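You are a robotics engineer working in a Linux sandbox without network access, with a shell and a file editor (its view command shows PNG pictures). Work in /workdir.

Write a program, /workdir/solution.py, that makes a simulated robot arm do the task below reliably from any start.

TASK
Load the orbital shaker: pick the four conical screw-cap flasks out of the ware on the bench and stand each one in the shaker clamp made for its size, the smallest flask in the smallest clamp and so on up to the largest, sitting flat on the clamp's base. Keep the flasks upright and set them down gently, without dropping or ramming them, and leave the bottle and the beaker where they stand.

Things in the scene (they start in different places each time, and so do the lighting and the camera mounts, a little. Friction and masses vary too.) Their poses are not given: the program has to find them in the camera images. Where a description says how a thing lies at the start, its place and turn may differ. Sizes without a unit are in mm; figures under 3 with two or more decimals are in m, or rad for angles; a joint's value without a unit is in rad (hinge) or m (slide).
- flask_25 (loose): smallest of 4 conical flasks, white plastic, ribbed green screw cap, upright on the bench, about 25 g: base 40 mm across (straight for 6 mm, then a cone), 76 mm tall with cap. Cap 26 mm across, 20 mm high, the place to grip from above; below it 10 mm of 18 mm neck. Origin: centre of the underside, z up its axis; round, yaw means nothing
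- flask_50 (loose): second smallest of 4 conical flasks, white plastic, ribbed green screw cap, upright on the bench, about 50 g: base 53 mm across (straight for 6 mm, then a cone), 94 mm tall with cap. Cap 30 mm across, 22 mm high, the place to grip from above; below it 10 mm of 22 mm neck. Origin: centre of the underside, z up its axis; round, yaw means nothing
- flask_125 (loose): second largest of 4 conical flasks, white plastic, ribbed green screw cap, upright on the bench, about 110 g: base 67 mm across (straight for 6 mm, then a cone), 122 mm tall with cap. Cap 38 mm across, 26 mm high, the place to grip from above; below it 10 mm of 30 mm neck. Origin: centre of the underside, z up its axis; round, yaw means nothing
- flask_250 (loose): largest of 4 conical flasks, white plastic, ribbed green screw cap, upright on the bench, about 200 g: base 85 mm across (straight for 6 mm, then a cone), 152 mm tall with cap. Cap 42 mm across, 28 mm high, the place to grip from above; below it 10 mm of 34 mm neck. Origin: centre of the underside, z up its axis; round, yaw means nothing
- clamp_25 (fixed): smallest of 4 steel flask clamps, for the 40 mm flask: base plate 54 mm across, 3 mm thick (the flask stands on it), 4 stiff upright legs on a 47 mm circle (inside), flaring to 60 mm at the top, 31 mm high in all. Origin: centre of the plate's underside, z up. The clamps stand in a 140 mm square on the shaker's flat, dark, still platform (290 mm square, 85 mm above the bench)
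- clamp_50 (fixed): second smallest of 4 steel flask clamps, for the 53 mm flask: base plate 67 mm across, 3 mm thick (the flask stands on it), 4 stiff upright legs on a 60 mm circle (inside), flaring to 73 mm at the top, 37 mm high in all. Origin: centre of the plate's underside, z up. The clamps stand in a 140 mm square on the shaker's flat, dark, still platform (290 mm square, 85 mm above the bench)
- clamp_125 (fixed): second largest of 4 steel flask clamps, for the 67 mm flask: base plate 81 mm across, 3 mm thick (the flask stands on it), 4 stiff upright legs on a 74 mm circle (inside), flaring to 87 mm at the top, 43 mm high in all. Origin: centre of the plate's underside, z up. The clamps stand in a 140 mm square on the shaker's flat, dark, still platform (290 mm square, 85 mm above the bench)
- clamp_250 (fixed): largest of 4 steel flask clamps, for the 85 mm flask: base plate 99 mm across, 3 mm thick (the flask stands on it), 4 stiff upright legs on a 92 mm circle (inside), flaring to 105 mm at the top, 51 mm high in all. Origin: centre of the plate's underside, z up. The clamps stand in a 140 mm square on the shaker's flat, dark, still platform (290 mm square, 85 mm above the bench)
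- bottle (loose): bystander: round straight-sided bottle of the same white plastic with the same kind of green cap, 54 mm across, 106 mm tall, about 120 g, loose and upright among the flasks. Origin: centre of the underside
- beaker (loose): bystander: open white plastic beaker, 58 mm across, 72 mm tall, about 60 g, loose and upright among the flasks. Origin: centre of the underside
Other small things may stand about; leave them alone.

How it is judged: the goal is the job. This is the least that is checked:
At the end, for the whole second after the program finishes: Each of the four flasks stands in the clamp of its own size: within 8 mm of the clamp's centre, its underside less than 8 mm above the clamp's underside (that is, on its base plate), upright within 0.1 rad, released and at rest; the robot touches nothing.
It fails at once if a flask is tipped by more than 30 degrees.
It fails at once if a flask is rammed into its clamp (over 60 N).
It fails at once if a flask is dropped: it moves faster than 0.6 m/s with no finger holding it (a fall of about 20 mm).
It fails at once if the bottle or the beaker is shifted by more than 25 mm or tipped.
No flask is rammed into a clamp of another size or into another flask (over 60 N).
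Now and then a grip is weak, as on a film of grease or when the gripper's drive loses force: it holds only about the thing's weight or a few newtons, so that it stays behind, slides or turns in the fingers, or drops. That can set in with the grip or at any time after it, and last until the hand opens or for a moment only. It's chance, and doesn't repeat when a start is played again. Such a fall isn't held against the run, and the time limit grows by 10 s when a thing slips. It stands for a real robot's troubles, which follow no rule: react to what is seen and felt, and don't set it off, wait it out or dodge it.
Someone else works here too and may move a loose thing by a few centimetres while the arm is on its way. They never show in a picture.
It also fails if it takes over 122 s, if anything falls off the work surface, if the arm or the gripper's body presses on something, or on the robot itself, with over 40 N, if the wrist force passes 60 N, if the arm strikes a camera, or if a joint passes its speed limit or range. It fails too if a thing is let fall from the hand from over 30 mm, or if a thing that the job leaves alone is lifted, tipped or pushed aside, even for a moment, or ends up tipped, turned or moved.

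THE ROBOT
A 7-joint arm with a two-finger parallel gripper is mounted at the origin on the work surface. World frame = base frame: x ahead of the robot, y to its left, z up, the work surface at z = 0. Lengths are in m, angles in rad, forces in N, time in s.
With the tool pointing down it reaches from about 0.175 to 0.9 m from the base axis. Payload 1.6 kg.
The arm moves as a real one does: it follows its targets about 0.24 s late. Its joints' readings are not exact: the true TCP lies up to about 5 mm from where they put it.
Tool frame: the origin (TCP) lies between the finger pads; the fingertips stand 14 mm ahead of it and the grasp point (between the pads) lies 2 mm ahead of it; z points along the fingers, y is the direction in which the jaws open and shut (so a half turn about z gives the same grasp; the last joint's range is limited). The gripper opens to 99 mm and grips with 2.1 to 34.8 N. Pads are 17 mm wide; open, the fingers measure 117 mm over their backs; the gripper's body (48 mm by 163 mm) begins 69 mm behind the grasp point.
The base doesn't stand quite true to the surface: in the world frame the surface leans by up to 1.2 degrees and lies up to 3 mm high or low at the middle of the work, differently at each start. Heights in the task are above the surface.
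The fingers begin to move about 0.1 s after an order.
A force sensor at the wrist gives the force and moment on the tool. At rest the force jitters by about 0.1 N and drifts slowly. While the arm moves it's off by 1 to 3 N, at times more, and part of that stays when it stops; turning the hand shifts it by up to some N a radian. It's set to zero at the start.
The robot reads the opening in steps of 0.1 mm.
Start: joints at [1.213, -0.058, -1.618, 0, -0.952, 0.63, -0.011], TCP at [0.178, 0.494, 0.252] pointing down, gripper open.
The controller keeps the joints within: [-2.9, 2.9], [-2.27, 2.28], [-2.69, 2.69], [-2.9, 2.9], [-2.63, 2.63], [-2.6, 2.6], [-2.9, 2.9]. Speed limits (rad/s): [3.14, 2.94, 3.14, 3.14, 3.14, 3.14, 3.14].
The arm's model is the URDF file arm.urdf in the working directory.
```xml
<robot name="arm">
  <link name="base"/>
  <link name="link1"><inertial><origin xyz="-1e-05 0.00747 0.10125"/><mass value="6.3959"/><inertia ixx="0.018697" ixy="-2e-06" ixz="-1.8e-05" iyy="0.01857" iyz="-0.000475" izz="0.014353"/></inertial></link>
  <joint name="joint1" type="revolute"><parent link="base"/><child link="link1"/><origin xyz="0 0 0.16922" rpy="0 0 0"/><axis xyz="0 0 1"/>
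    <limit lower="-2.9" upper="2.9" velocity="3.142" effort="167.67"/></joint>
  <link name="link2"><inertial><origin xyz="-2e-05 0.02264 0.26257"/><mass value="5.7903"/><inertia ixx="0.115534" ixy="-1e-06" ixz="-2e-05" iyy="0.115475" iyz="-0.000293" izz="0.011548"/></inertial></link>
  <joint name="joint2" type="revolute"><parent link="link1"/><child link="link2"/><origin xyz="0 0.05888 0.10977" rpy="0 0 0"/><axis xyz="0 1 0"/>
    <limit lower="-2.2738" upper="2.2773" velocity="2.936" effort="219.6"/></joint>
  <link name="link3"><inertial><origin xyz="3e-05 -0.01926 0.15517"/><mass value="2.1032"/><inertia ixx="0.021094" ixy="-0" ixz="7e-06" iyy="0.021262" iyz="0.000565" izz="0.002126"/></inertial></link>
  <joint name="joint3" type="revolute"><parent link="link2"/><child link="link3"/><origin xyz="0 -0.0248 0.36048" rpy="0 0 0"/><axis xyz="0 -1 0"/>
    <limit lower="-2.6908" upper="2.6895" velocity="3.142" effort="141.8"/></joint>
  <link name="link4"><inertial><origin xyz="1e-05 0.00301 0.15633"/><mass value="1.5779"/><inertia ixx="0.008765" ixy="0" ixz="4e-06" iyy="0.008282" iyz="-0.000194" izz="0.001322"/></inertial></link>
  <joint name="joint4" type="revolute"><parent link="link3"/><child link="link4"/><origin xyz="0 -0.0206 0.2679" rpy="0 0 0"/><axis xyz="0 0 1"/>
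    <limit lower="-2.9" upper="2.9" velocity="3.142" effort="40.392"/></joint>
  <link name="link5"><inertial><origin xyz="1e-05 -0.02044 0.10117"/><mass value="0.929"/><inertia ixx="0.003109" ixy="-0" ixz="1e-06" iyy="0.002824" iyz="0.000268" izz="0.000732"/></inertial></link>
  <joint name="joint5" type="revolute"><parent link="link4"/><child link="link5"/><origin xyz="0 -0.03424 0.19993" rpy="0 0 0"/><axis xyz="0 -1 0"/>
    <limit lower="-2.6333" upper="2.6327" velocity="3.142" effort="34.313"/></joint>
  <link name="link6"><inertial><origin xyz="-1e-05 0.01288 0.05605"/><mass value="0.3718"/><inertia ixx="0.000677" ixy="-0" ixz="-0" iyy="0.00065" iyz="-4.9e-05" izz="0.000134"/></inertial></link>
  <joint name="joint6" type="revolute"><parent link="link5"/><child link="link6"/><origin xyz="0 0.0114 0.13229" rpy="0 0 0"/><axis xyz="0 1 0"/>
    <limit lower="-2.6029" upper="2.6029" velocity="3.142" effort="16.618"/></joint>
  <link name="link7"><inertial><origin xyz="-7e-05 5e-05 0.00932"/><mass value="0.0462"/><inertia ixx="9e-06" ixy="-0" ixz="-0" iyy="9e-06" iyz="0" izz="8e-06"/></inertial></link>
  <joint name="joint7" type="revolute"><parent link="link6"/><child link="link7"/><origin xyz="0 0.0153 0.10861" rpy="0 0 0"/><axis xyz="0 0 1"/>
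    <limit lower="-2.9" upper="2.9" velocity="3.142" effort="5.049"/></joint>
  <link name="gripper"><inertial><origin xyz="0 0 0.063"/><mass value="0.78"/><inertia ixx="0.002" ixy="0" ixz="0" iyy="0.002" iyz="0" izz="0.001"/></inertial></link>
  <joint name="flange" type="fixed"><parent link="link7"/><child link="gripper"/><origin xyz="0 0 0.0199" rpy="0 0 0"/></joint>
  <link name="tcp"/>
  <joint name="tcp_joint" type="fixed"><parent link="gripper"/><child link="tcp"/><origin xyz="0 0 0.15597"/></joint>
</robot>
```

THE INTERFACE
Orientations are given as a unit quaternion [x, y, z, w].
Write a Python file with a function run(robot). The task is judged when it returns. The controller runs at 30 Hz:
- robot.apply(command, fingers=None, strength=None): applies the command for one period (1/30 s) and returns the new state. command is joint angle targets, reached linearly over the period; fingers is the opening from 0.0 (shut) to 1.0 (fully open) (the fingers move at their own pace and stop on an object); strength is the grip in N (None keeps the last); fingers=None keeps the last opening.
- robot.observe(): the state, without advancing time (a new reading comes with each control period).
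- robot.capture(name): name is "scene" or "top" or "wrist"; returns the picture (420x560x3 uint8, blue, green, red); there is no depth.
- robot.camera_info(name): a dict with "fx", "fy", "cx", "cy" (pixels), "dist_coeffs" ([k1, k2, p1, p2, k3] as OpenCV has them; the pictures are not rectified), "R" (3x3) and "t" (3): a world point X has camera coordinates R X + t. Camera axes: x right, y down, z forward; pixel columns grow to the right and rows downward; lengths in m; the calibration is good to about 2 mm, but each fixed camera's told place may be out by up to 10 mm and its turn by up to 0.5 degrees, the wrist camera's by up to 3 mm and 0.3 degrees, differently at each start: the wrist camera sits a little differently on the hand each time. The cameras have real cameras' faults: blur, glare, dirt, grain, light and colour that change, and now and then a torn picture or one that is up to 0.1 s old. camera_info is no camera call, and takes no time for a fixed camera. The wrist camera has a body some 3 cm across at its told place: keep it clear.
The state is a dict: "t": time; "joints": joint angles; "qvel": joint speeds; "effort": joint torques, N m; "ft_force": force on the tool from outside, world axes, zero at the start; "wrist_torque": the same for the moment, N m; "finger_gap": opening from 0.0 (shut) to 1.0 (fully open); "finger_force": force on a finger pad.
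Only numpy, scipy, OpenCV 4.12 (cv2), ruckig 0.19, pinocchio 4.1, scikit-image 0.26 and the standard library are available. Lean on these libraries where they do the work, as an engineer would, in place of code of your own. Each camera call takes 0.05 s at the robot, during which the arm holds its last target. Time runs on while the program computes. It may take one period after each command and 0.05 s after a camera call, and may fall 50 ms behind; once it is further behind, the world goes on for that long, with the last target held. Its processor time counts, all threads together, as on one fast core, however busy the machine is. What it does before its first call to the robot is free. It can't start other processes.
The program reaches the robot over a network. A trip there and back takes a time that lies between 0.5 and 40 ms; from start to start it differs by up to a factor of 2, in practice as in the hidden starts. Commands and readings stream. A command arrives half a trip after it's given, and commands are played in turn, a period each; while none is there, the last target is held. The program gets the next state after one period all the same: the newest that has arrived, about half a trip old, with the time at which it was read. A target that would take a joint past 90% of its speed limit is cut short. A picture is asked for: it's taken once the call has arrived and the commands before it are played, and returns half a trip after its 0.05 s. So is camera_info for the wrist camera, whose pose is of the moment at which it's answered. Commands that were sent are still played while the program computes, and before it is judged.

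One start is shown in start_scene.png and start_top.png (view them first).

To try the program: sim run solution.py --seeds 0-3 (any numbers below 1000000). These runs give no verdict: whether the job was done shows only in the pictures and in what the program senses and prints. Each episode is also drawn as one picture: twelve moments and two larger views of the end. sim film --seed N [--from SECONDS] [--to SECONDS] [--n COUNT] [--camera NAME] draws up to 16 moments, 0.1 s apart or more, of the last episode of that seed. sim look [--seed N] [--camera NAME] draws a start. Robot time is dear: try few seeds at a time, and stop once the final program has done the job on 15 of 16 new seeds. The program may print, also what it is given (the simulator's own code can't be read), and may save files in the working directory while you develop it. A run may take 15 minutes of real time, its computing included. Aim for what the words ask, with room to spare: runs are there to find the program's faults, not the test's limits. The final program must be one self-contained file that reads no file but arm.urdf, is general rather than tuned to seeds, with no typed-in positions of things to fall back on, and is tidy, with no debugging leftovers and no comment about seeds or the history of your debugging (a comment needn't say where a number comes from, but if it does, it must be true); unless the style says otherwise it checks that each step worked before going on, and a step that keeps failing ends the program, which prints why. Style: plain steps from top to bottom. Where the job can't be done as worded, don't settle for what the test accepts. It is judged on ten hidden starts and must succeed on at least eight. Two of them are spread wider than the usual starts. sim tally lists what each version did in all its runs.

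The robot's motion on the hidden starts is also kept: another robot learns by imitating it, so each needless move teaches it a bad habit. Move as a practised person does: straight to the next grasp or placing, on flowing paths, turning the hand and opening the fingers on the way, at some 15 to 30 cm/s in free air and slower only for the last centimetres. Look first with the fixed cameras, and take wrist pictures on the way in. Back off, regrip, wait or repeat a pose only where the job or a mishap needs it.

View /workdir/start_scene.png

View /workdir/start_top.png

```bash
cd /workdir; ls -la; sim --help; sim run --help; sim look --help; sim film --help; nproc; python -V; cat arm.urdf | head -5
```

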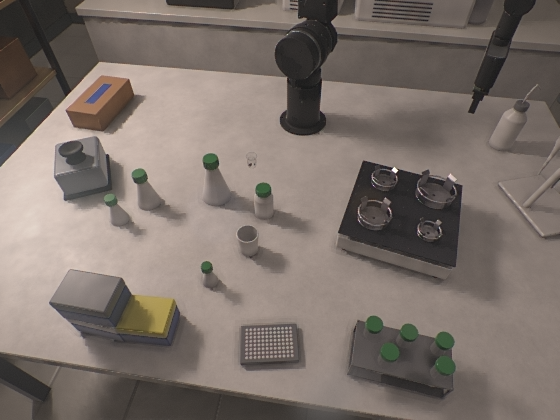

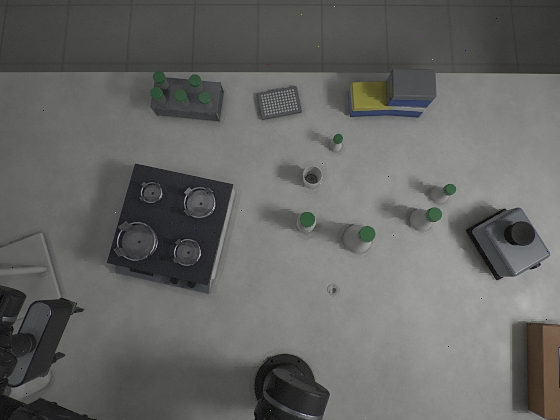

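```text
total 584
drwxr-xr-x  3 agent agent   4096 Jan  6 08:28 .
drwxr-xr-x 23 root  root    4096 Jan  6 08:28 ..
-rw-r--r--  1 agent agent   3472 Jan  1  1970 arm.urdf
drwxr-xr-x  2 agent agent   4096 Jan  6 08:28 pics
-rw-r--r--  1 agent agent 284579 Jan  1  1970 start_scene.png
-rw-r--r--  1 agent agent 294724 Jan  1  1970 start_top.png
usage: sim [-h] {run,look,film,tally} ...

positional arguments:
  {run,look,film,tally}

options:
  -h, --help            show this help message and exit
usage: sim run [-h] [--seeds SEEDS] [--film] program

positional arguments:
  program

options:
  -h, --help     show this help message and exit
  --seeds SEEDS
  --film
usage: sim look [-h] [--seed SEED] [--camera CAMERA]

options:
  -h, --help       show this help message and exit
  --seed SEED
  --camera CAMERA
usage: sim film [-h] [--seed SEED] [--from START] [--to STOP] [--n N]
                [--camera CAMERA]

options:
  -h, --help       show this help message and exit
  --seed SEED
  --from START
  --to STOP
  --n N
  --camera CAMERA
4
Python 3.13.15
<robot name="arm">
  <link name="base"/>
  <link name="link1"><inertial><origin xyz="-1e-05 0.00747 0.10125"/><mass value="6.3959"/><inertia ixx="0.018697" ixy="-2e-06" ixz="-1.8e-05" iyy="0.01857" iyz="-0.000475" izz="0.014353"/></inertial></link>
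  <joint name="joint1" type="revolute"><parent link="base"/><child link="link1"/><origin xyz="0 0 0.16922" rpy="0 0 0"/><axis xyz="0 0 1"/>
    <limit lower="-2.9" upper="2.9" velocity="3.142" effort="167.67"/></joint>
```

```bash
cd /workdir; mkdir -p d; cat > grab.py <<'E'
import numpy as np, cv2, pickle, time, os
def run(robot):
    s=robot.observe(); 
    out={'s':s}
    for n in ['scene','top','wrist']:
        out[n]=[robot.capture(n) for _ in range(3)]
        out[n+'_i']=robot.camera_info(n)
    k=len(os.listdir('d'))
    print(k,s, robot.observe()['t'])
    for n in ['scene','top','wrist']: print(n,out[n+'_i'])
    pickle.dump(out,open('d/g%d_%d.pkl'%(k,os.getpid()),'wb'))
E
time sim run grab.py --seeds 0-1; ls d pics; sim tally
```

```text
seed 0: ran (1.81 s)
  peaks (forces smoothed over 0.04 s; joint_speed as a share of its limit): {'wrist_N': 0.02, 'joint_speed': 0.0}
  printed:
    0 {'t': 0.0, 'joints': array([ 1.21269877e+00, -5.75911459e-02, -1.61771473e+00,  6.47720813e-05,
           -9.51945181e-01,  6.29796098e-01, -1.12965262e-02]), 'qvel': array([-0.00069049, -0.00038794, -0.00051364, -0.00011614, -0.0001406 ,
            0.00104642,  0.00021106]), 'effort': array([-8.94705437e-02, -2.08076069e+01,  2.23459255e+01, -5.74182093e-01,
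            1.45617456e+00,  1.66978116e-02,  5.55118978e-02]), 'ft_force': array([0., 0., 0.]), 'wrist_torque': array([-0.00149189, -0.00096501, -0.00224404]), 'finger_force': 0.0, 'finger_gap': 1.0006053268765134} 0.5083
    scene {'fx': 378.0991666666667, 'fy': 377.6208333333334, 'cx': 283.57166666666666, 'cy': 209.75083333333333, 'dist_coeffs': array([-0.0562 ,  0.06441,  0.0006 ,  0.00081, -0.02084]), 'R': array([[-0.12051311,  0.99250859,  0.02008195],
           [ 0.76335584,  0.1055834 , -0.63729115],
           [-0.63463726, -0.06147226, -0.77036142]]), 't': array([ 0.04774874, -0.32841517,  1.37342804])}
    top {'fx': 403.42750000000007, 'fy': 403.2991666666667, 'cx': 281.775, 'cy': 209.22583333333333, 'dist_coeffs': array([ 7.630e-03, -4.988e-02, -9.000e-05, -4.700e-04,  3.309e-02]), 'R': array([[-0.01013845, -0.99990183, -0.00967167],
           [-0.9825021 ,  0.01175997, -0.18587986],
           [ 0.18597535,  0.0076179 , -0.98252488]]), 't': array([-2.08517542e-04,  5.17467983e-01,  1.12757805e+00])}
    wrist {'fx': 342.44, 'fy': 342.04625000000004, 'cx': 282.32625, 'cy': 209.6225, 'dist_coeffs': array([-5.458e-02,  6.029e-02,  8.000e-05,  9.400e-04, -1.958e-02]), 'R': array([[ 9.40881614e-01, -3.38734534e-01,  8.38877924e-04],
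           [-3.25851804e-01, -9.04416001e-01,  2.75412961e-01],
           [-9.25331866e-02, -2.59404341e-01, -9.61325646e-01]]), 't': array([-0.02516192,  0.46862281,  0.53972692])}
seed 1: ran (1.82 s)
  peaks (forces smoothed over 0.04 s; joint_speed as a share of its limit): {'wrist_N': 0.02, 'joint_speed': 0.0}
  printed:
    1 {'t': 0.0, 'joints': array([ 1.21270756e+00, -5.75899740e-02, -1.61849000e+00,  6.91275801e-05,
           -9.51954529e-01,  6.29816868e-01, -1.13008968e-02]), 'qvel': array([-6.53011825e-04, -6.87653909e-05,  7.82668924e-04,  6.51664323e-04,
            5.91740998e-04,  6.45634431e-04,  4.08929657e-04]), 'effort': array([-3.83779445e-01, -2.01917376e+01,  2.11668516e+01, -5.44490559e-01,
            1.56871365e+00,  1.15084956e-02,  5.45603667e-02]), 'ft_force': array([0., 0., 0.]), 'wrist_torque': array([ 0.00221444, -0.00506654,  0.00149899]), 'finger_force': 0.0, 'finger_gap': 1.0006053268765134} 0.5167
    scene {'fx': 378.0991666666667, 'fy': 377.6208333333334, 'cx': 283.57166666666666, 'cy': 209.75083333333333, 'dist_coeffs': array([-0.0562 ,  0.06441,  0.0006 ,  0.00081, -0.02084]), 'R': array([[-0.07507753,  0.99713891,  0.00879549],
           [ 0.74528875,  0.06197067, -0.66385564],
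           [-0.66250135, -0.04328546, -0.74780902]]), 't': array([ 0.01744234, -0.33204809,  1.35352231])}
    top {'fx': 403.42750000000007, 'fy': 403.2991666666667, 'cx': 281.775, 'cy': 209.22583333333333, 'dist_coeffs': array([ 7.630e-03, -4.988e-02, -9.000e-05, -4.700e-04,  3.309e-02]), 'R': array([[-0.01977652, -0.99978741, -0.00583259],
           [-0.98373754,  0.02050002, -0.17843823],
           [ 0.17851986,  0.00220885, -0.98393383]]), 't': array([0.02492627, 0.50920516, 1.15027664])}
    wrist {'fx': 342.44, 'fy': 342.04625000000004, 'cx': 282.32625, 'cy': 209.6225, 'dist_coeffs': array([-5.458e-02,  6.029e-02,  8.000e-05,  9.400e-04, -1.958e-02]), 'R': array([[ 9.40884080e-01, -3.38727725e-01,  8.22065387e-04],
           [-3.25765472e-01, -9.04208525e-01,  2.76195221e-01],
           [-9.28116603e-02, -2.60135487e-01, -9.61101204e-01]]), 't': array([-0.02515538,  0.46812595,  0.53957679])}
2 run
d:
g0_933.pkl
g1_931.pkl

pics:
version 1, grab.py: 2 runs, on seeds 0-1; peak wrist force 0 N, highest fall 0 mm, largest shift of a thing to be left alone 0 mm
The program as it stands hasn't run.

real	0m5.182s
user	0m0.029s
sys	0m0.004s
```

```bash
cd /workdir; sim run grab.py --seeds 2-7 >/dev/null; ls d pics; cat > v.py <<'E'
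import pickle,glob,cv2,numpy as np
fs=sorted(glob.glob('d/g*.pkl'))
D=[pickle.load(open(f,'rb')) for f in fs]
for n in ['top','scene']:
    im=[d[n][0] for d in D]
    cv2.imwrite(f'/tmp/{n}.png',np.vstack([np.hstack(im[i:i+3]) for i in (0,3)]+[np.hstack(im[6:8]+[D[0]['wrist'][0]])]))
for d in D:
    print([ (-d[n+'_i']['R'].T@d[n+'_i']['t']).round(3) for n in ['top','scene','wrist']])
E
python v.py
```

View /tmp/top.png

View /tmp/scene.png

```text
d:
g0_933.pkl
g1_931.pkl
g2_1918.pkl
g3_1915.pkl
g4_1917.pkl
g5_1913.pkl
g6_3853.pkl
g7_4009.pkl

pics:
[array([ 0.299, -0.015,  1.204]), array([1.128, 0.072, 0.848]), array([0.226, 0.555, 0.39 ])]
[array([0.296, 0.012, 1.223]), array([1.145, 0.062, 0.792]), array([0.226, 0.555, 0.389])]
[array([0.279, 0.002, 1.223]), array([1.13 , 0.071, 0.839]), array([0.226, 0.555, 0.389])]
[array([2.920e-01, 1.000e-03, 1.227e+00]), array([1.153, 0.103, 0.826]), array([0.226, 0.555, 0.389])]
[array([0.288, 0.   , 1.209]), array([1.136, 0.057, 0.829]), array([0.226, 0.555, 0.389])]
[array([0.286, 0.009, 1.228]), array([1.143, 0.079, 0.829]), array([0.226, 0.555, 0.389])]
[array([ 0.331, -0.008,  1.22 ]), array([1.142, 0.076, 0.83 ]), array([0.226, 0.555, 0.39 ])]
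[array([ 0.26 , -0.02 ,  1.203]), array([1.113, 0.054, 0.811]), array([0.226, 0.555, 0.389])]
```

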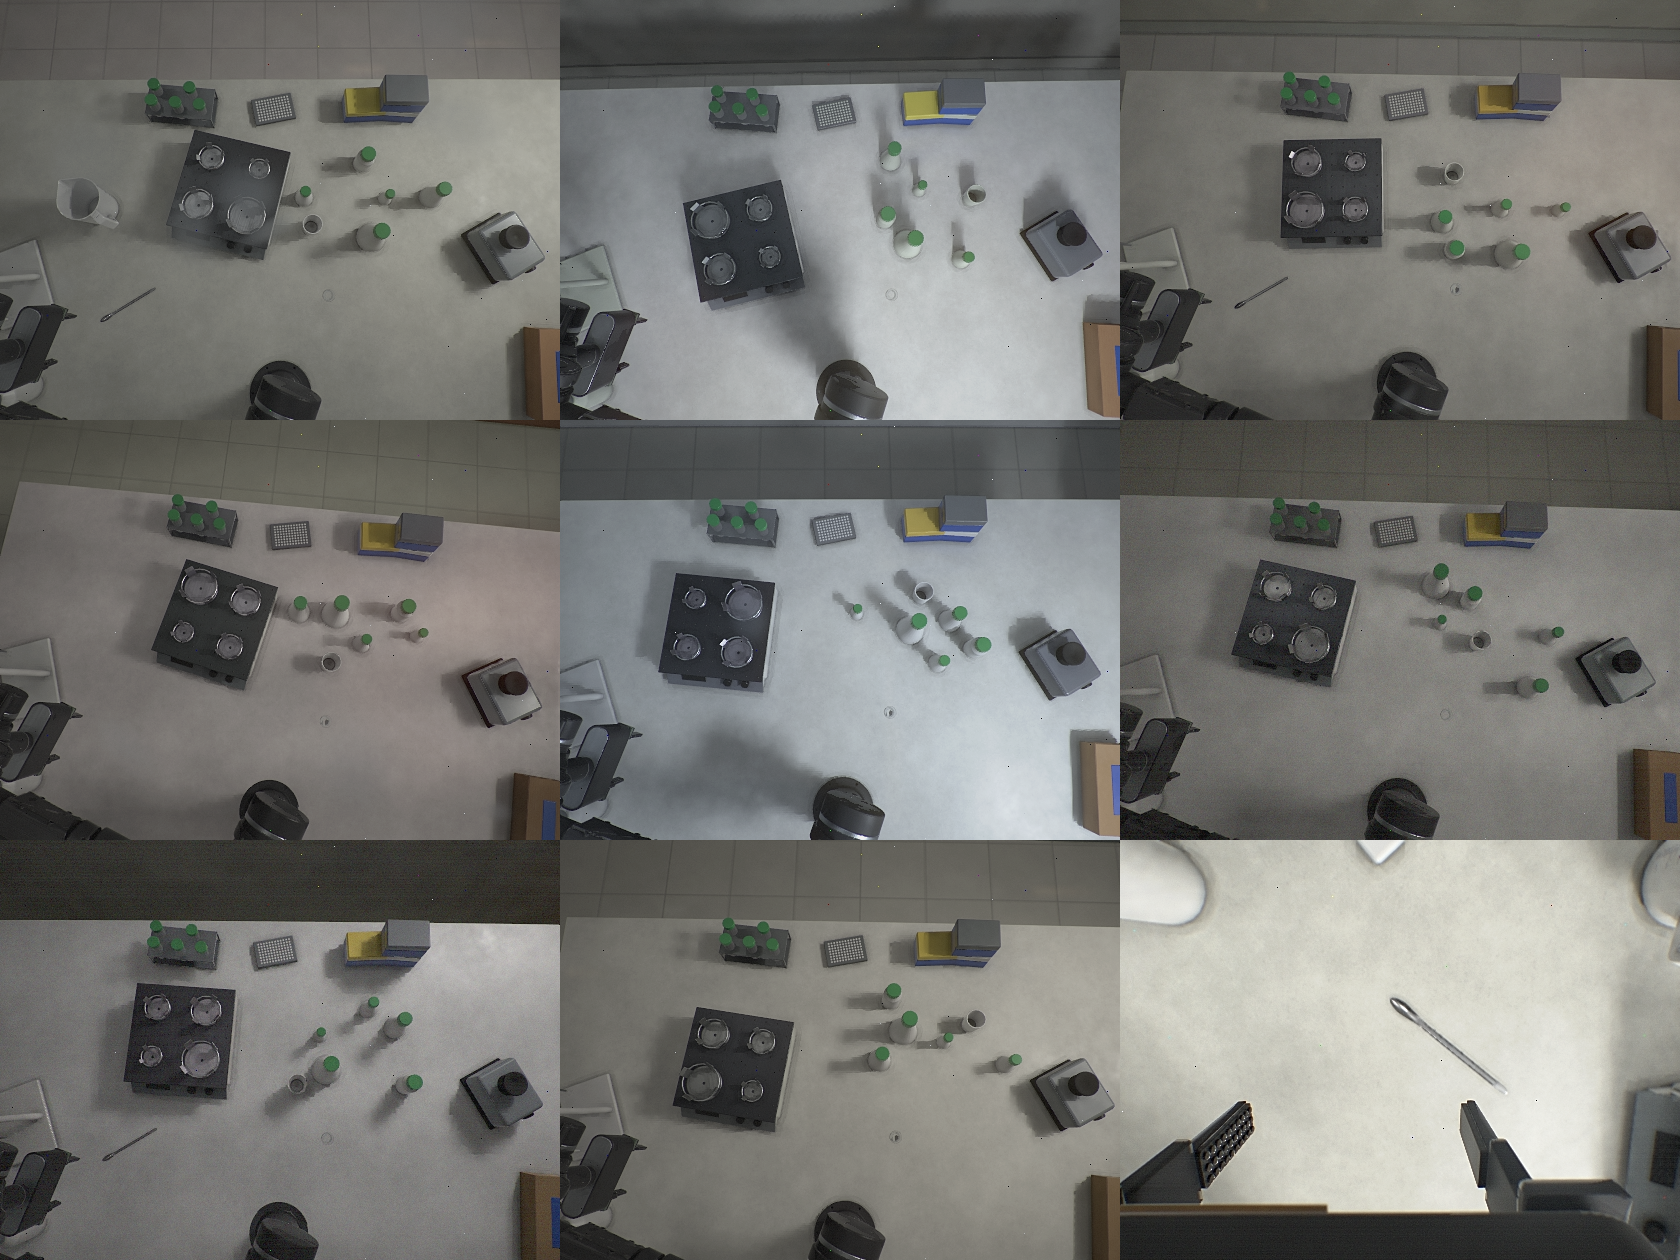

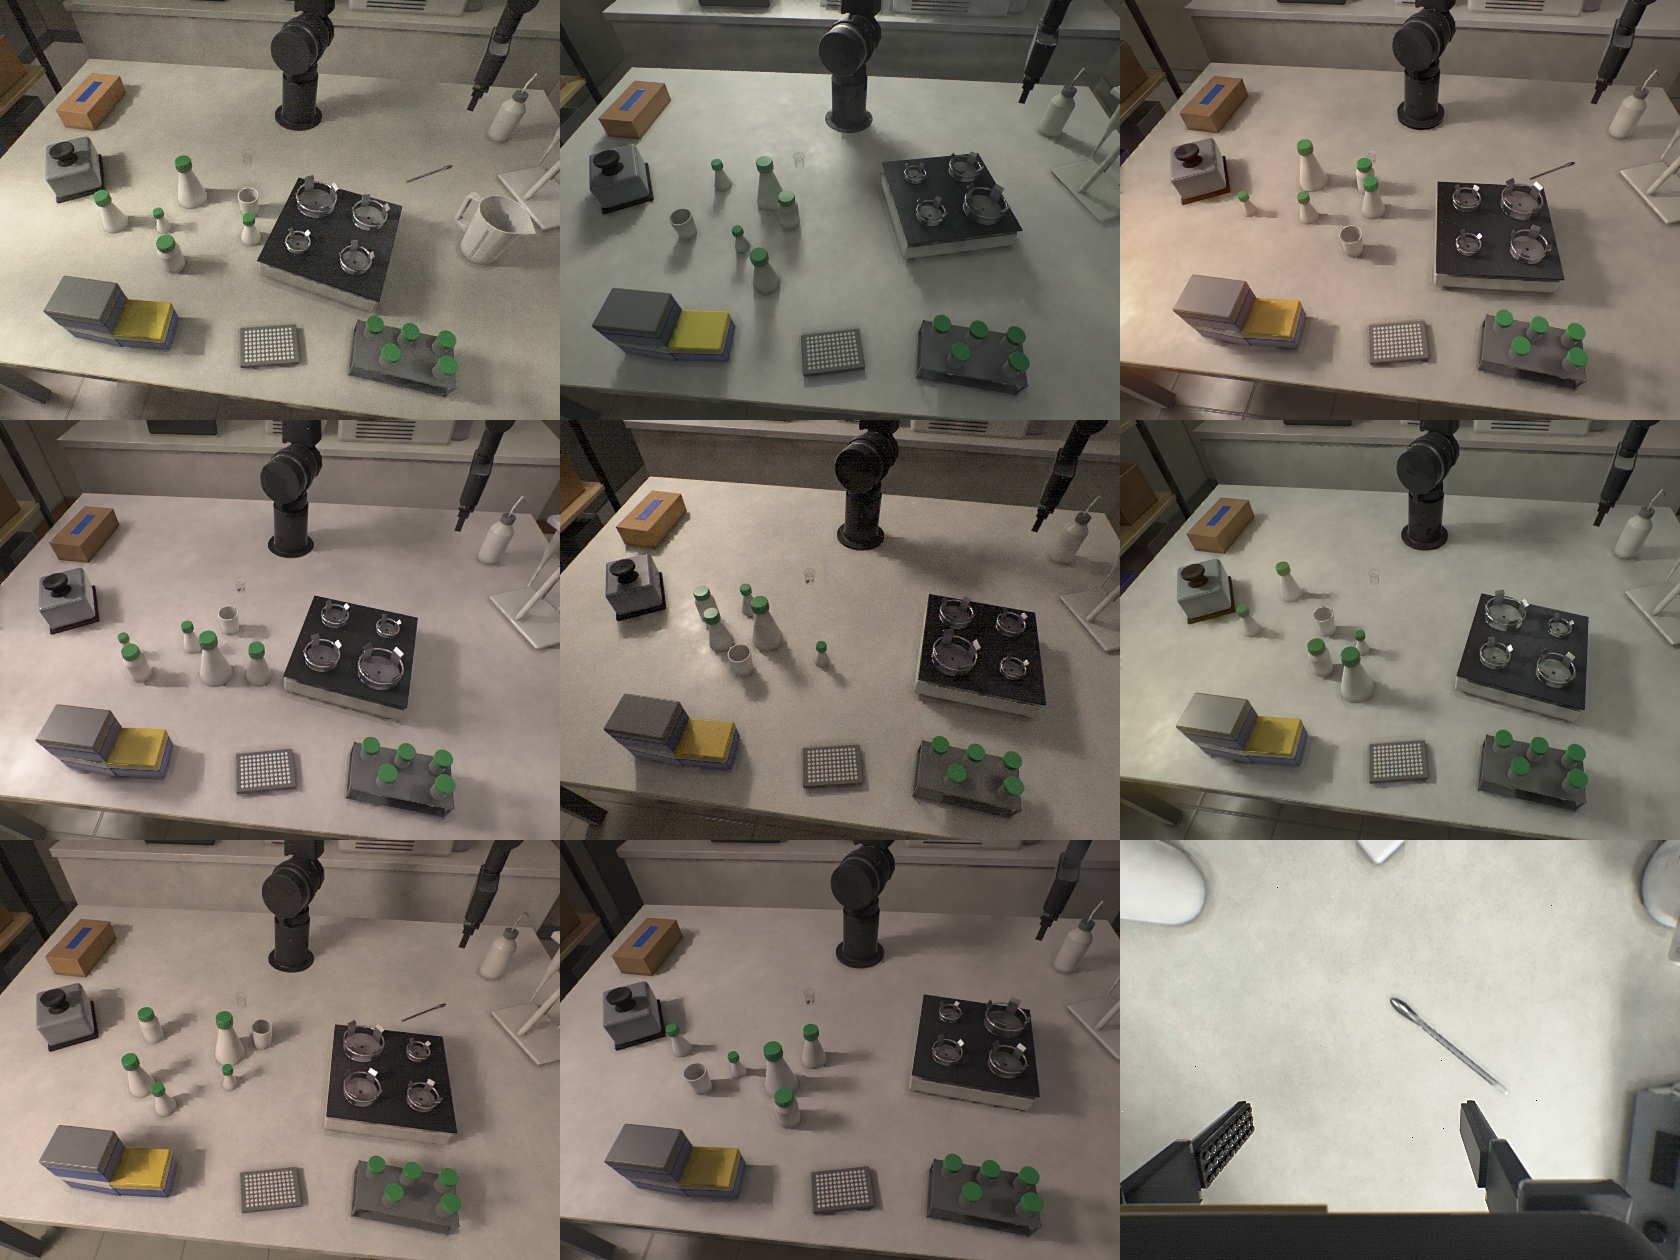

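```bash
cd /workdir; cat > v.py <<'E'
import pickle,glob,cv2,numpy as np
fs=sorted(glob.glob('d/g*.pkl'))
D=[pickle.load(open(f,'rb')) for f in fs]
rows=[]
for k in (1,4,5):
    rows.append(np.hstack([cv2.resize(D[k]['top'][0][120:300,90:450],None,fx=2.5,fy=2.5,interpolation=cv2.INTER_CUBIC),cv2.resize(D[k]['scene'][0][130:310,110:490],None,fx=2.5,fy=2.5,interpolation=cv2.INTER_CUBIC)]))
cv2.imwrite('/tmp/a.png',np.vstack(rows))
import pinocchio as pin
m=pin.buildModelFromUrdf('arm.urdf');dd=m.createData()
for d in D:
    pin.framesForwardKinematics(m,dd,d['s']['joints']);T=dd.oMf[m.getFrameId('tcp')]
    i=d['wrist_i'];C=-i['R'].T@i['t']
    print(T.translation.round(4),(T.rotation.T@(C-T.translation)).round(5),(T.rotation.T@i['R'].T).round(4).tolist())
print(T.rotation)
E
python v.py
```

View /tmp/a.png

```text
[0.1784 0.4937 0.2525] [-0.07424 -0.02413 -0.13738] [[-0.0012, 0.9614, 0.2752], [-1.0, -0.0009, -0.0012], [-0.0009, -0.2752, 0.9614]]
[0.1783 0.4934 0.252 ] [-0.07424 -0.02413 -0.13737] [[-0.0012, 0.9614, 0.2752], [-1.0, -0.0009, -0.0012], [-0.0009, -0.2752, 0.9614]]
[0.1783 0.4934 0.252 ] [-0.07424 -0.02413 -0.13737] [[-0.0012, 0.9614, 0.2752], [-1.0, -0.0009, -0.0012], [-0.0009, -0.2752, 0.9614]]
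[0.1783 0.4934 0.252 ] [-0.07424 -0.02413 -0.13737] [[-0.0012, 0.9614, 0.2752], [-1.0, -0.0009, -0.0012], [-0.0009, -0.2752, 0.9614]]
[0.1783 0.4934 0.2518] [-0.07424 -0.02413 -0.13736] [[-0.0012, 0.9614, 0.2752], [-1.0, -0.0009, -0.0012], [-0.0009, -0.2752, 0.9614]]
[0.1783 0.4934 0.2518] [-0.07425 -0.02414 -0.13736] [[-0.0012, 0.9614, 0.2752], [-1.0, -0.0009, -0.0012], [-0.0009, -0.2752, 0.9614]]
[0.1784 0.4936 0.2523] [-0.07424 -0.02413 -0.13737] [[-0.0012, 0.9614, 0.2751], [-1.0, -0.0009, -0.0012], [-0.0009, -0.2752, 0.9614]]
[0.1783 0.4934 0.2518] [-0.07423 -0.02413 -0.13736] [[-0.0012, 0.9614, 0.2752], [-1.0, -0.0009, -0.0012], [-0.0009, -0.2752, 0.9614]]
[[-3.39889382e-01 -9.40465262e-01 -5.46745837e-04]
 [-9.40464363e-01  3.39889814e-01 -1.30213513e-03]
 [ 1.41044620e-03  7.16130702e-05 -9.99999003e-01]]
```

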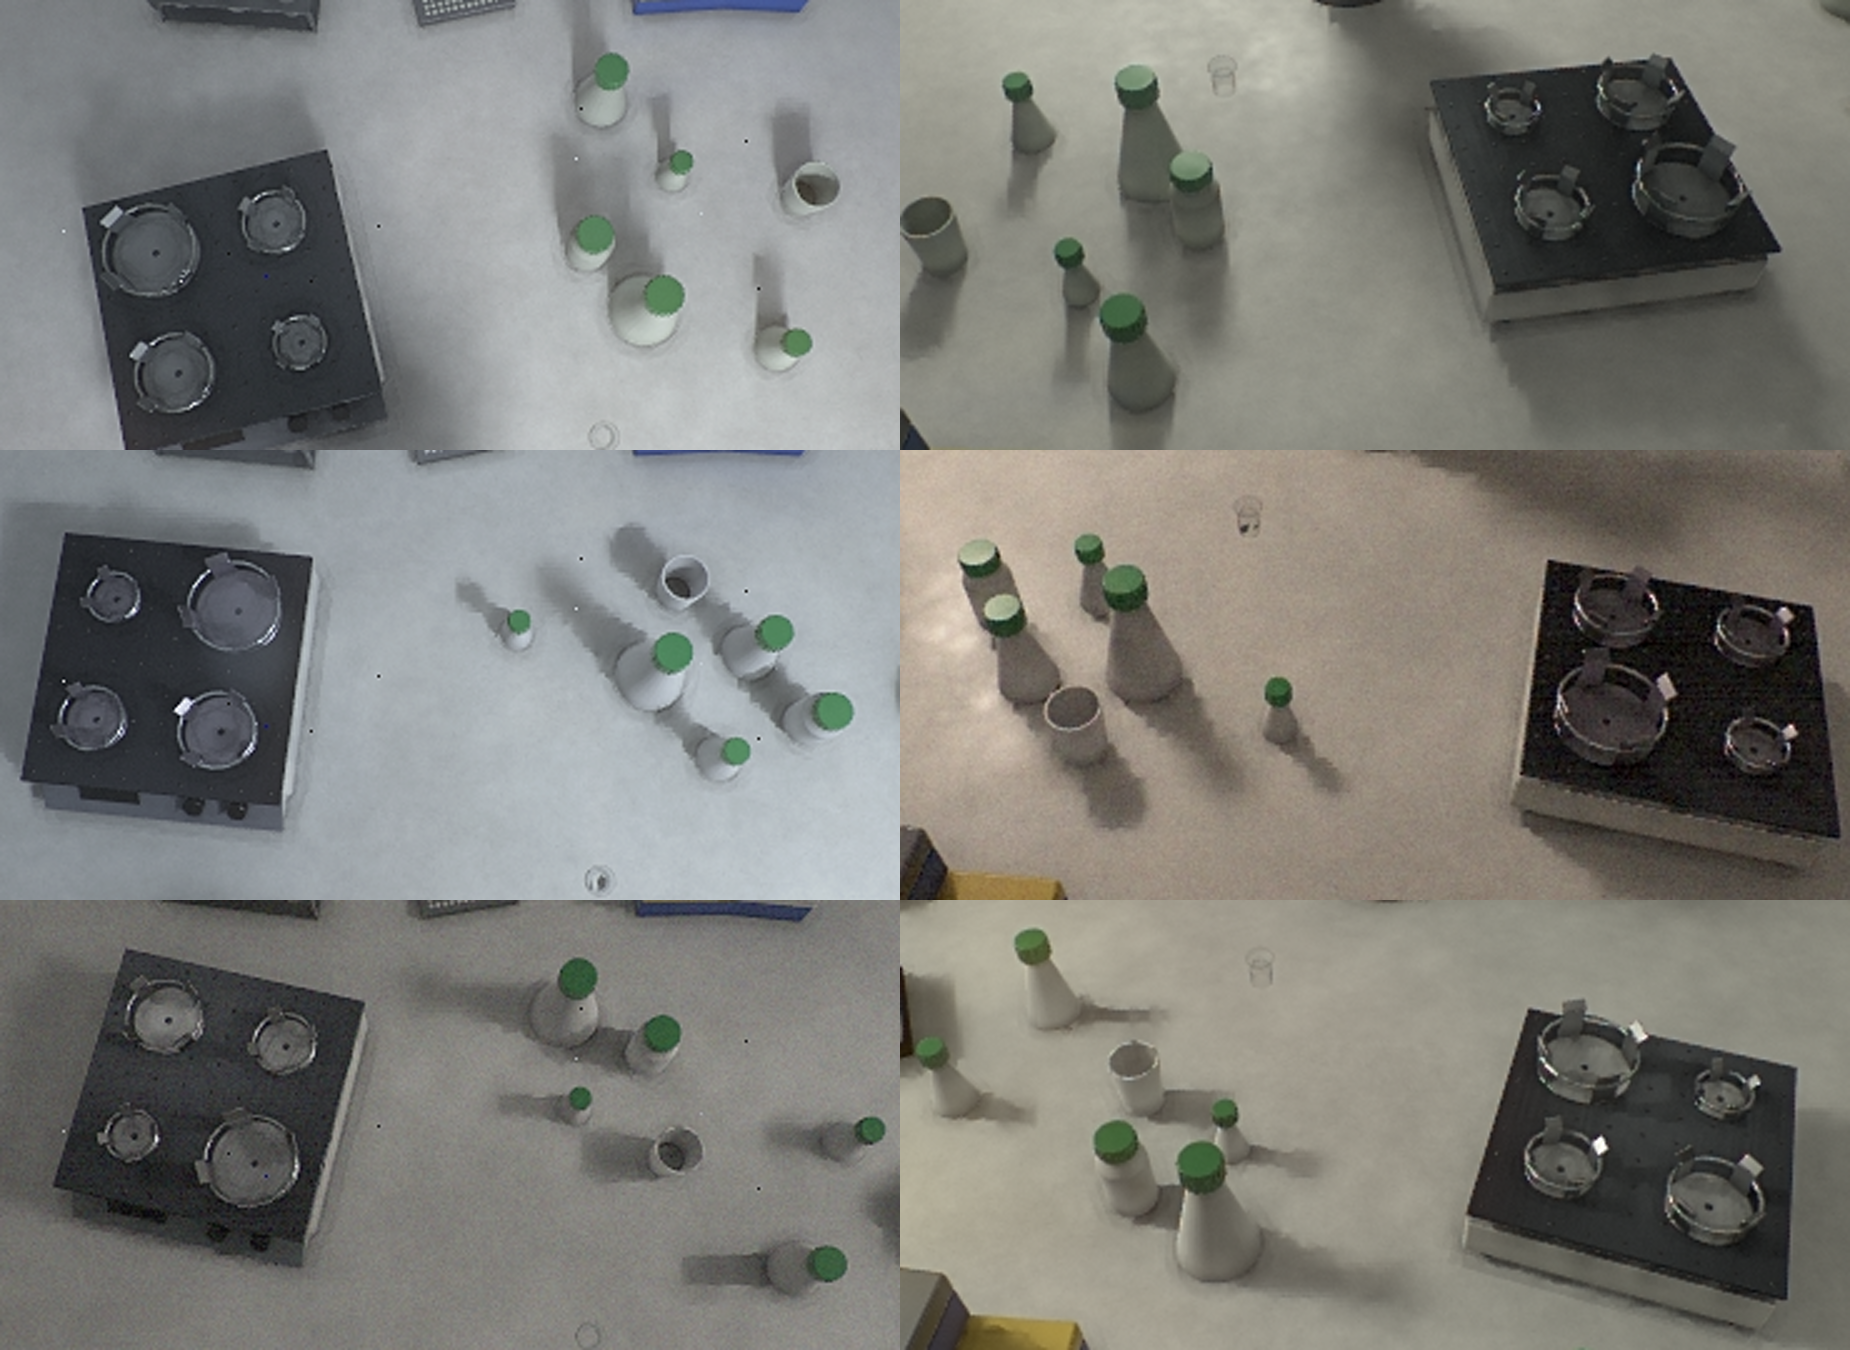

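```bash
cd /workdir; cat > p0.py <<'E'
import pickle,glob,cv2,numpy as np,itertools
D=[pickle.load(open(f,'rb')) for f in sorted(glob.glob('d/g*.pkl'))]
class View:
    def __init__(s,img,i):
        s.img=img;s.K=np.array([[i['fx'],0,i['cx']],[0,i['fy'],i['cy']],[0,0,1]]);s.d=i['dist_coeffs'];s.R=i['R'];s.t=i['t'];s.C=-s.R.T@s.t
    def proj(s,P): return cv2.projectPoints(np.reshape(P,(-1,3)).astype(float),cv2.Rodrigues(s.R)[0],s.t,s.K,s.d)[0][:,0]
    def ray(s,p):
        r=np.append(cv2.undistortPoints(np.array([[p]],float),s.K,s.d)[0,0],1)@s.R;return r/np.linalg.norm(r)
def green(img):
    f=img.astype(np.float32);m=np.median(f[::4,::4].reshape(-1,3),0);f*=m.mean()/m
    b,g,r=cv2.split(f);return (g-np.maximum(r,b))/(g+20)
def blobs(v):
    G=green(v.img);n,l,st,c=cv2.connectedComponentsWithStats(cv2.morphologyEx((G>.13).astype(np.uint8),cv2.MORPH_OPEN,np.ones((3,3))))
    return [(c[k],st[k,4]) for k in range(1,n) if st[k,4]>25]
ims=[];ort=[]
for d in D:
    T,S=[View(np.median(d[n],0).astype(np.uint8),d[n+'_i']) for n in('top','scene')]
    ims.append(np.clip(np.hstack([green(T.img)[50:290,130:480],green(S.img)[130:400,70:480][:240]])*600,0,255))
    print()
    for p,a in blobs(T):
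        best=[]
        for q,b in blobs(S):
            r1,r2=T.ray(p),S.ray(q);s=np.linalg.lstsq(np.c_[r1,-r2],S.C-T.C,rcond=None)[0]
            A,B=T.C+s[0]*r1,S.C+s[1]*r2
            if 0.03<A[2]<.18: best.append((round(1000*(A-B)@np.cross(r1,r2)/np.linalg.norm(np.cross(r1,r2))),(A*1000).round().tolist(),round(2*np.sqrt(a/np.pi)*s[0]/403*1000,1),round(2*np.sqrt(b/np.pi)*s[1]/378*1000,1)))
        print(sorted([b for b in best if abs(b[0])<25],key=lambda b:abs(b[0])))
    xs,ys=np.meshgrid(np.arange(.2,.8,.0015),np.arange(-.1,.55,.0015),indexing='ij')
    m=T.proj(np.stack([xs,ys,xs*0+.088],-1)).reshape(xs.shape+(2,)).astype(np.float32)
    ort.append(cv2.remap(T.img,m,None,cv2.INTER_CUBIC))
cv2.imwrite('/tmp/a.png',np.vstack([np.hstack(ims[i:i+2]) for i in range(0,8,2)]))
cv2.imwrite('/tmp/b.png',np.vstack([np.hstack(ort[i:i+4]) for i in range(0,8,4)]))
E
python p0.py
```

View /tmp/a.png

View /tmp/b.png

```text

[(-2, [872.0, 358.0, 137.0], np.float64(38.0), np.float64(43.3))]
[(-2, [861.0, 255.0, 136.0], np.float64(37.1), np.float64(39.9))]
[(-1, [823.0, 363.0, 137.0], np.float64(38.3), np.float64(41.1)), (1, [851.0, 384.0, 80.0], np.float64(40.3), np.float64(46.8))]
[(-1, [816.0, 295.0, 137.0], np.float64(38.1), np.float64(39.6))]
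[(-1, [809.0, 227.0, 136.0], np.float64(37.1), np.float64(37.8))]
[(-2, [662.0, -251.0, 116.0], np.float64(42.8), np.float64(42.2))]
[(-1, [556.0, -450.0, 127.0], np.float64(41.6), np.float64(45.7))]
[(-1, [558.0, -72.0, 105.0], np.float64(30.7), np.float64(32.2))]
[(-1, [553.0, -314.0, 85.0], np.float64(27.6), np.float64(27.7))]
[(-1, [438.0, -267.0, 156.0], np.float64(43.7), np.float64(45.5))]

[(11, [872.0, 383.0, 92.0], np.float64(38.3), np.float64(41.1)), (12, [845.0, 366.0, 144.0], np.float64(36.5), np.float64(37.8))]
[(12, [861.0, 279.0, 91.0], np.float64(39.0), np.float64(39.6)), (-21, [837.0, 268.0, 138.0], np.float64(37.4), np.float64(36.1))]
[(10, [849.0, 408.0, 34.0], np.float64(41.0), np.float64(44.5)), (12, [822.0, 388.0, 93.0], np.float64(38.9), np.float64(40.8))]
[(12, [815.0, 319.0, 93.0], np.float64(37.8), np.float64(39.2))]
[(13, [808.0, 248.0, 93.0], np.float64(38.1), np.float64(38.2))]
[(14, [679.0, -142.0, 92.0], np.float64(41.4), np.float64(40.7))]
[(14, [578.0, -226.0, 49.0], np.float64(28.4), np.float64(26.8))]
[]
[]
[(15, [361.0, -342.0, 71.0], np.float64(32.2), np.float64(25.4))]

[(-5, [844.0, 344.0, 169.0], np.float64(37.3), np.float64(39.3)), (-5, [871.0, 360.0, 119.0], np.float64(39.1), np.float64(44.7))]
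[(-6, [860.0, 256.0, 118.0], np.float64(37.7), np.float64(41.2)), (23, [831.0, 243.0, 174.0], np.float64(35.8), np.float64(35.3))]
[(-4, [822.0, 365.0, 118.0], np.float64(39.2), np.float64(42.3)), (-5, [850.0, 384.0, 61.0], np.float64(41.2), np.float64(48.4))]
[(-5, [815.0, 296.0, 117.0], np.float64(38.3), np.float64(40.2))]
[(-6, [808.0, 227.0, 116.0], np.float64(36.9), np.float64(38.0))]
[(-8, [510.0, -282.0, 84.0], np.float64(30.9), np.float64(28.2))]
[(-8, [509.0, -459.0, 65.0], np.float64(27.3), np.float64(27.9))]
[(-7, [466.0, -104.0, 106.0], np.float64(38.1), np.float64(42.8)), (12, [456.0, -99.0, 165.0], np.float64(36.1), np.float64(37.4))]
[(-7, [381.0, -138.0, 88.0], np.float64(41.8), np.float64(41.8))]
[(-8, [371.0, -307.0, 133.0], np.float64(44.8), np.float64(42.3))]

[(-8, [865.0, 361.0, 109.0], np.float64(38.4), np.float64(44.1)), (-10, [840.0, 345.0, 159.0], np.float64(36.7), np.float64(38.7))]
[(-7, [854.0, 259.0, 107.0], np.float64(37.4), np.float64(41.7)), (21, [825.0, 246.0, 164.0], np.float64(35.5), np.float64(35.8))]
[(-5, [843.0, 385.0, 54.0], np.float64(40.4), np.float64(47.6)), (-7, [816.0, 367.0, 110.0], np.float64(38.5), np.float64(41.6))]
[(-7, [809.0, 298.0, 110.0], np.float64(37.5), np.float64(39.8))]
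[(-5, [802.0, 230.0, 109.0], np.float64(37.3), np.float64(38.5))]
[(2, [586.0, -143.0, 144.0], np.float64(41.2), np.float64(44.8))]
[(1, [582.0, -30.0, 115.0], np.float64(37.5), np.float64(40.5))]
[(4, [607.0, -343.0, 100.0], np.float64(41.4), np.float64(44.6)), (22, [596.0, -331.0, 139.0], np.float64(39.9), np.float64(25.8))]
[(4, [539.0, -398.0, 69.0], np.float64(22.7), np.float64(28.7))]
[(4, [501.0, -228.0, 91.0], np.float64(29.3), np.float64(30.5))]

[(-1, [844.0, 343.0, 167.0], np.float64(38.0), np.float64(37.7)), (-2, [871.0, 360.0, 116.0], np.float64(39.9), np.float64(42.0))]
[(-2, [861.0, 257.0, 111.0], np.float64(38.1), np.float64(40.9))]
[(-1, [822.0, 365.0, 117.0], np.float64(39.1), np.float64(40.6)), (-1, [850.0, 385.0, 59.0], np.float64(41.2), np.float64(45.3))]
[(-1, [815.0, 297.0, 114.0], np.float64(39.0), np.float64(39.7))]
[(-1, [807.0, 228.0, 112.0], np.float64(37.7), np.float64(37.9))]
[(4, [563.0, -49.0, 64.0], np.float64(26.6), np.float64(26.6))]
[(-1, [539.0, -340.0, 87.0], np.float64(40.7), np.float64(24.3))]
[(5, [509.0, -213.0, 131.0], np.float64(43.4), np.float64(44.5))]
[(2, [450.0, -405.0, 69.0], np.float64(45.7), np.float64(22.0))]
[(6, [405.0, -290.0, 74.0], np.float64(31.8), np.float64(30.8))]

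[(-1, [876.0, 363.0, 134.0], np.float64(38.3), np.float64(42.9))]
[(-3, [865.0, 260.0, 131.0], np.float64(36.3), np.float64(40.3))]
[(0, [854.0, 387.0, 79.0], np.float64(40.1), np.float64(46.4)), (1, [827.0, 369.0, 133.0], np.float64(38.2), np.float64(40.9))]
[(-2, [820.0, 300.0, 131.0], np.float64(38.5), np.float64(39.1))]
[(-3, [814.0, 231.0, 129.0], np.float64(37.0), np.float64(37.2))]
[(-9, [671.0, -110.0, 150.0], np.float64(42.1), np.float64(41.7))]
[(-11, [620.0, -212.0, 105.0], np.float64(42.9), np.float64(39.0))]
[(-9, [549.0, -120.0, 76.0], np.float64(25.3), np.float64(24.8))]
[(-13, [515.0, -454.0, 90.0], np.float64(30.3), np.float64(29.4))]
[(-12, [358.0, -388.0, 115.0], np.float64(40.0), np.float64(32.8))]

[(-4, [873.0, 368.0, 103.0], np.float64(39.6), np.float64(45.7)), (-5, [846.0, 350.0, 157.0], np.float64(37.7), np.float64(40.6))]
[(-4, [862.0, 264.0, 101.0], np.float64(37.9), np.float64(41.8))]
[(-4, [850.0, 393.0, 41.0], np.float64(41.0), np.float64(49.6)), (-5, [823.0, 372.0, 103.0], np.float64(38.9), np.float64(43.9))]
[(-3, [816.0, 303.0, 103.0], np.float64(38.7), np.float64(42.1))]
[(-2, [810.0, 234.0, 103.0], np.float64(37.8), np.float64(39.4))]
[(-2, [658.0, -273.0, 79.0], np.float64(32.0), np.float64(35.8))]
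[(-2, [603.0, -355.0, 105.0], np.float64(41.1), np.float64(44.8))]
[(-2, [570.0, -121.0, 62.0], np.float64(26.2), np.float64(28.1))]
[(-2, [468.0, -142.0, 136.0], np.float64(42.1), np.float64(46.7))]
[(-1, [425.0, -379.0, 92.0], np.float64(45.1), np.float64(45.2))]

[(-3, [839.0, 346.0, 173.0], np.float64(37.3), np.float64(39.9)), (-4, [867.0, 364.0, 124.0], np.float64(39.1), np.float64(45.7))]
[(-4, [856.0, 260.0, 123.0], np.float64(37.5), np.float64(42.6))]
[(-4, [818.0, 369.0, 124.0], np.float64(39.3), np.float64(43.0)), (-4, [847.0, 389.0, 68.0], np.float64(41.3), np.float64(49.4))]
[(-4, [811.0, 300.0, 123.0], np.float64(38.5), np.float64(41.0))]
[(-4, [804.0, 230.0, 122.0], np.float64(38.2), np.float64(38.8))]
[(-7, [675.0, -125.0, 105.0], np.float64(43.3), np.float64(42.2))]
[(-6, [580.0, -165.0, 147.0], np.float64(43.7), np.float64(43.1))]
[(-8, [549.0, -285.0, 74.0], np.float64(27.8), np.float64(28.5))]
[(-8, [488.0, -94.0, 116.0], np.float64(37.4), np.float64(40.8))]
[(-6, [486.0, -465.0, 88.0], np.float64(34.4), np.float64(38.6))]
[ WARN:0@0.882] global loadsave.cpp:1063 imwrite_ Unsupported depth image for selected encoder is fallbacked to CV_8U.
```

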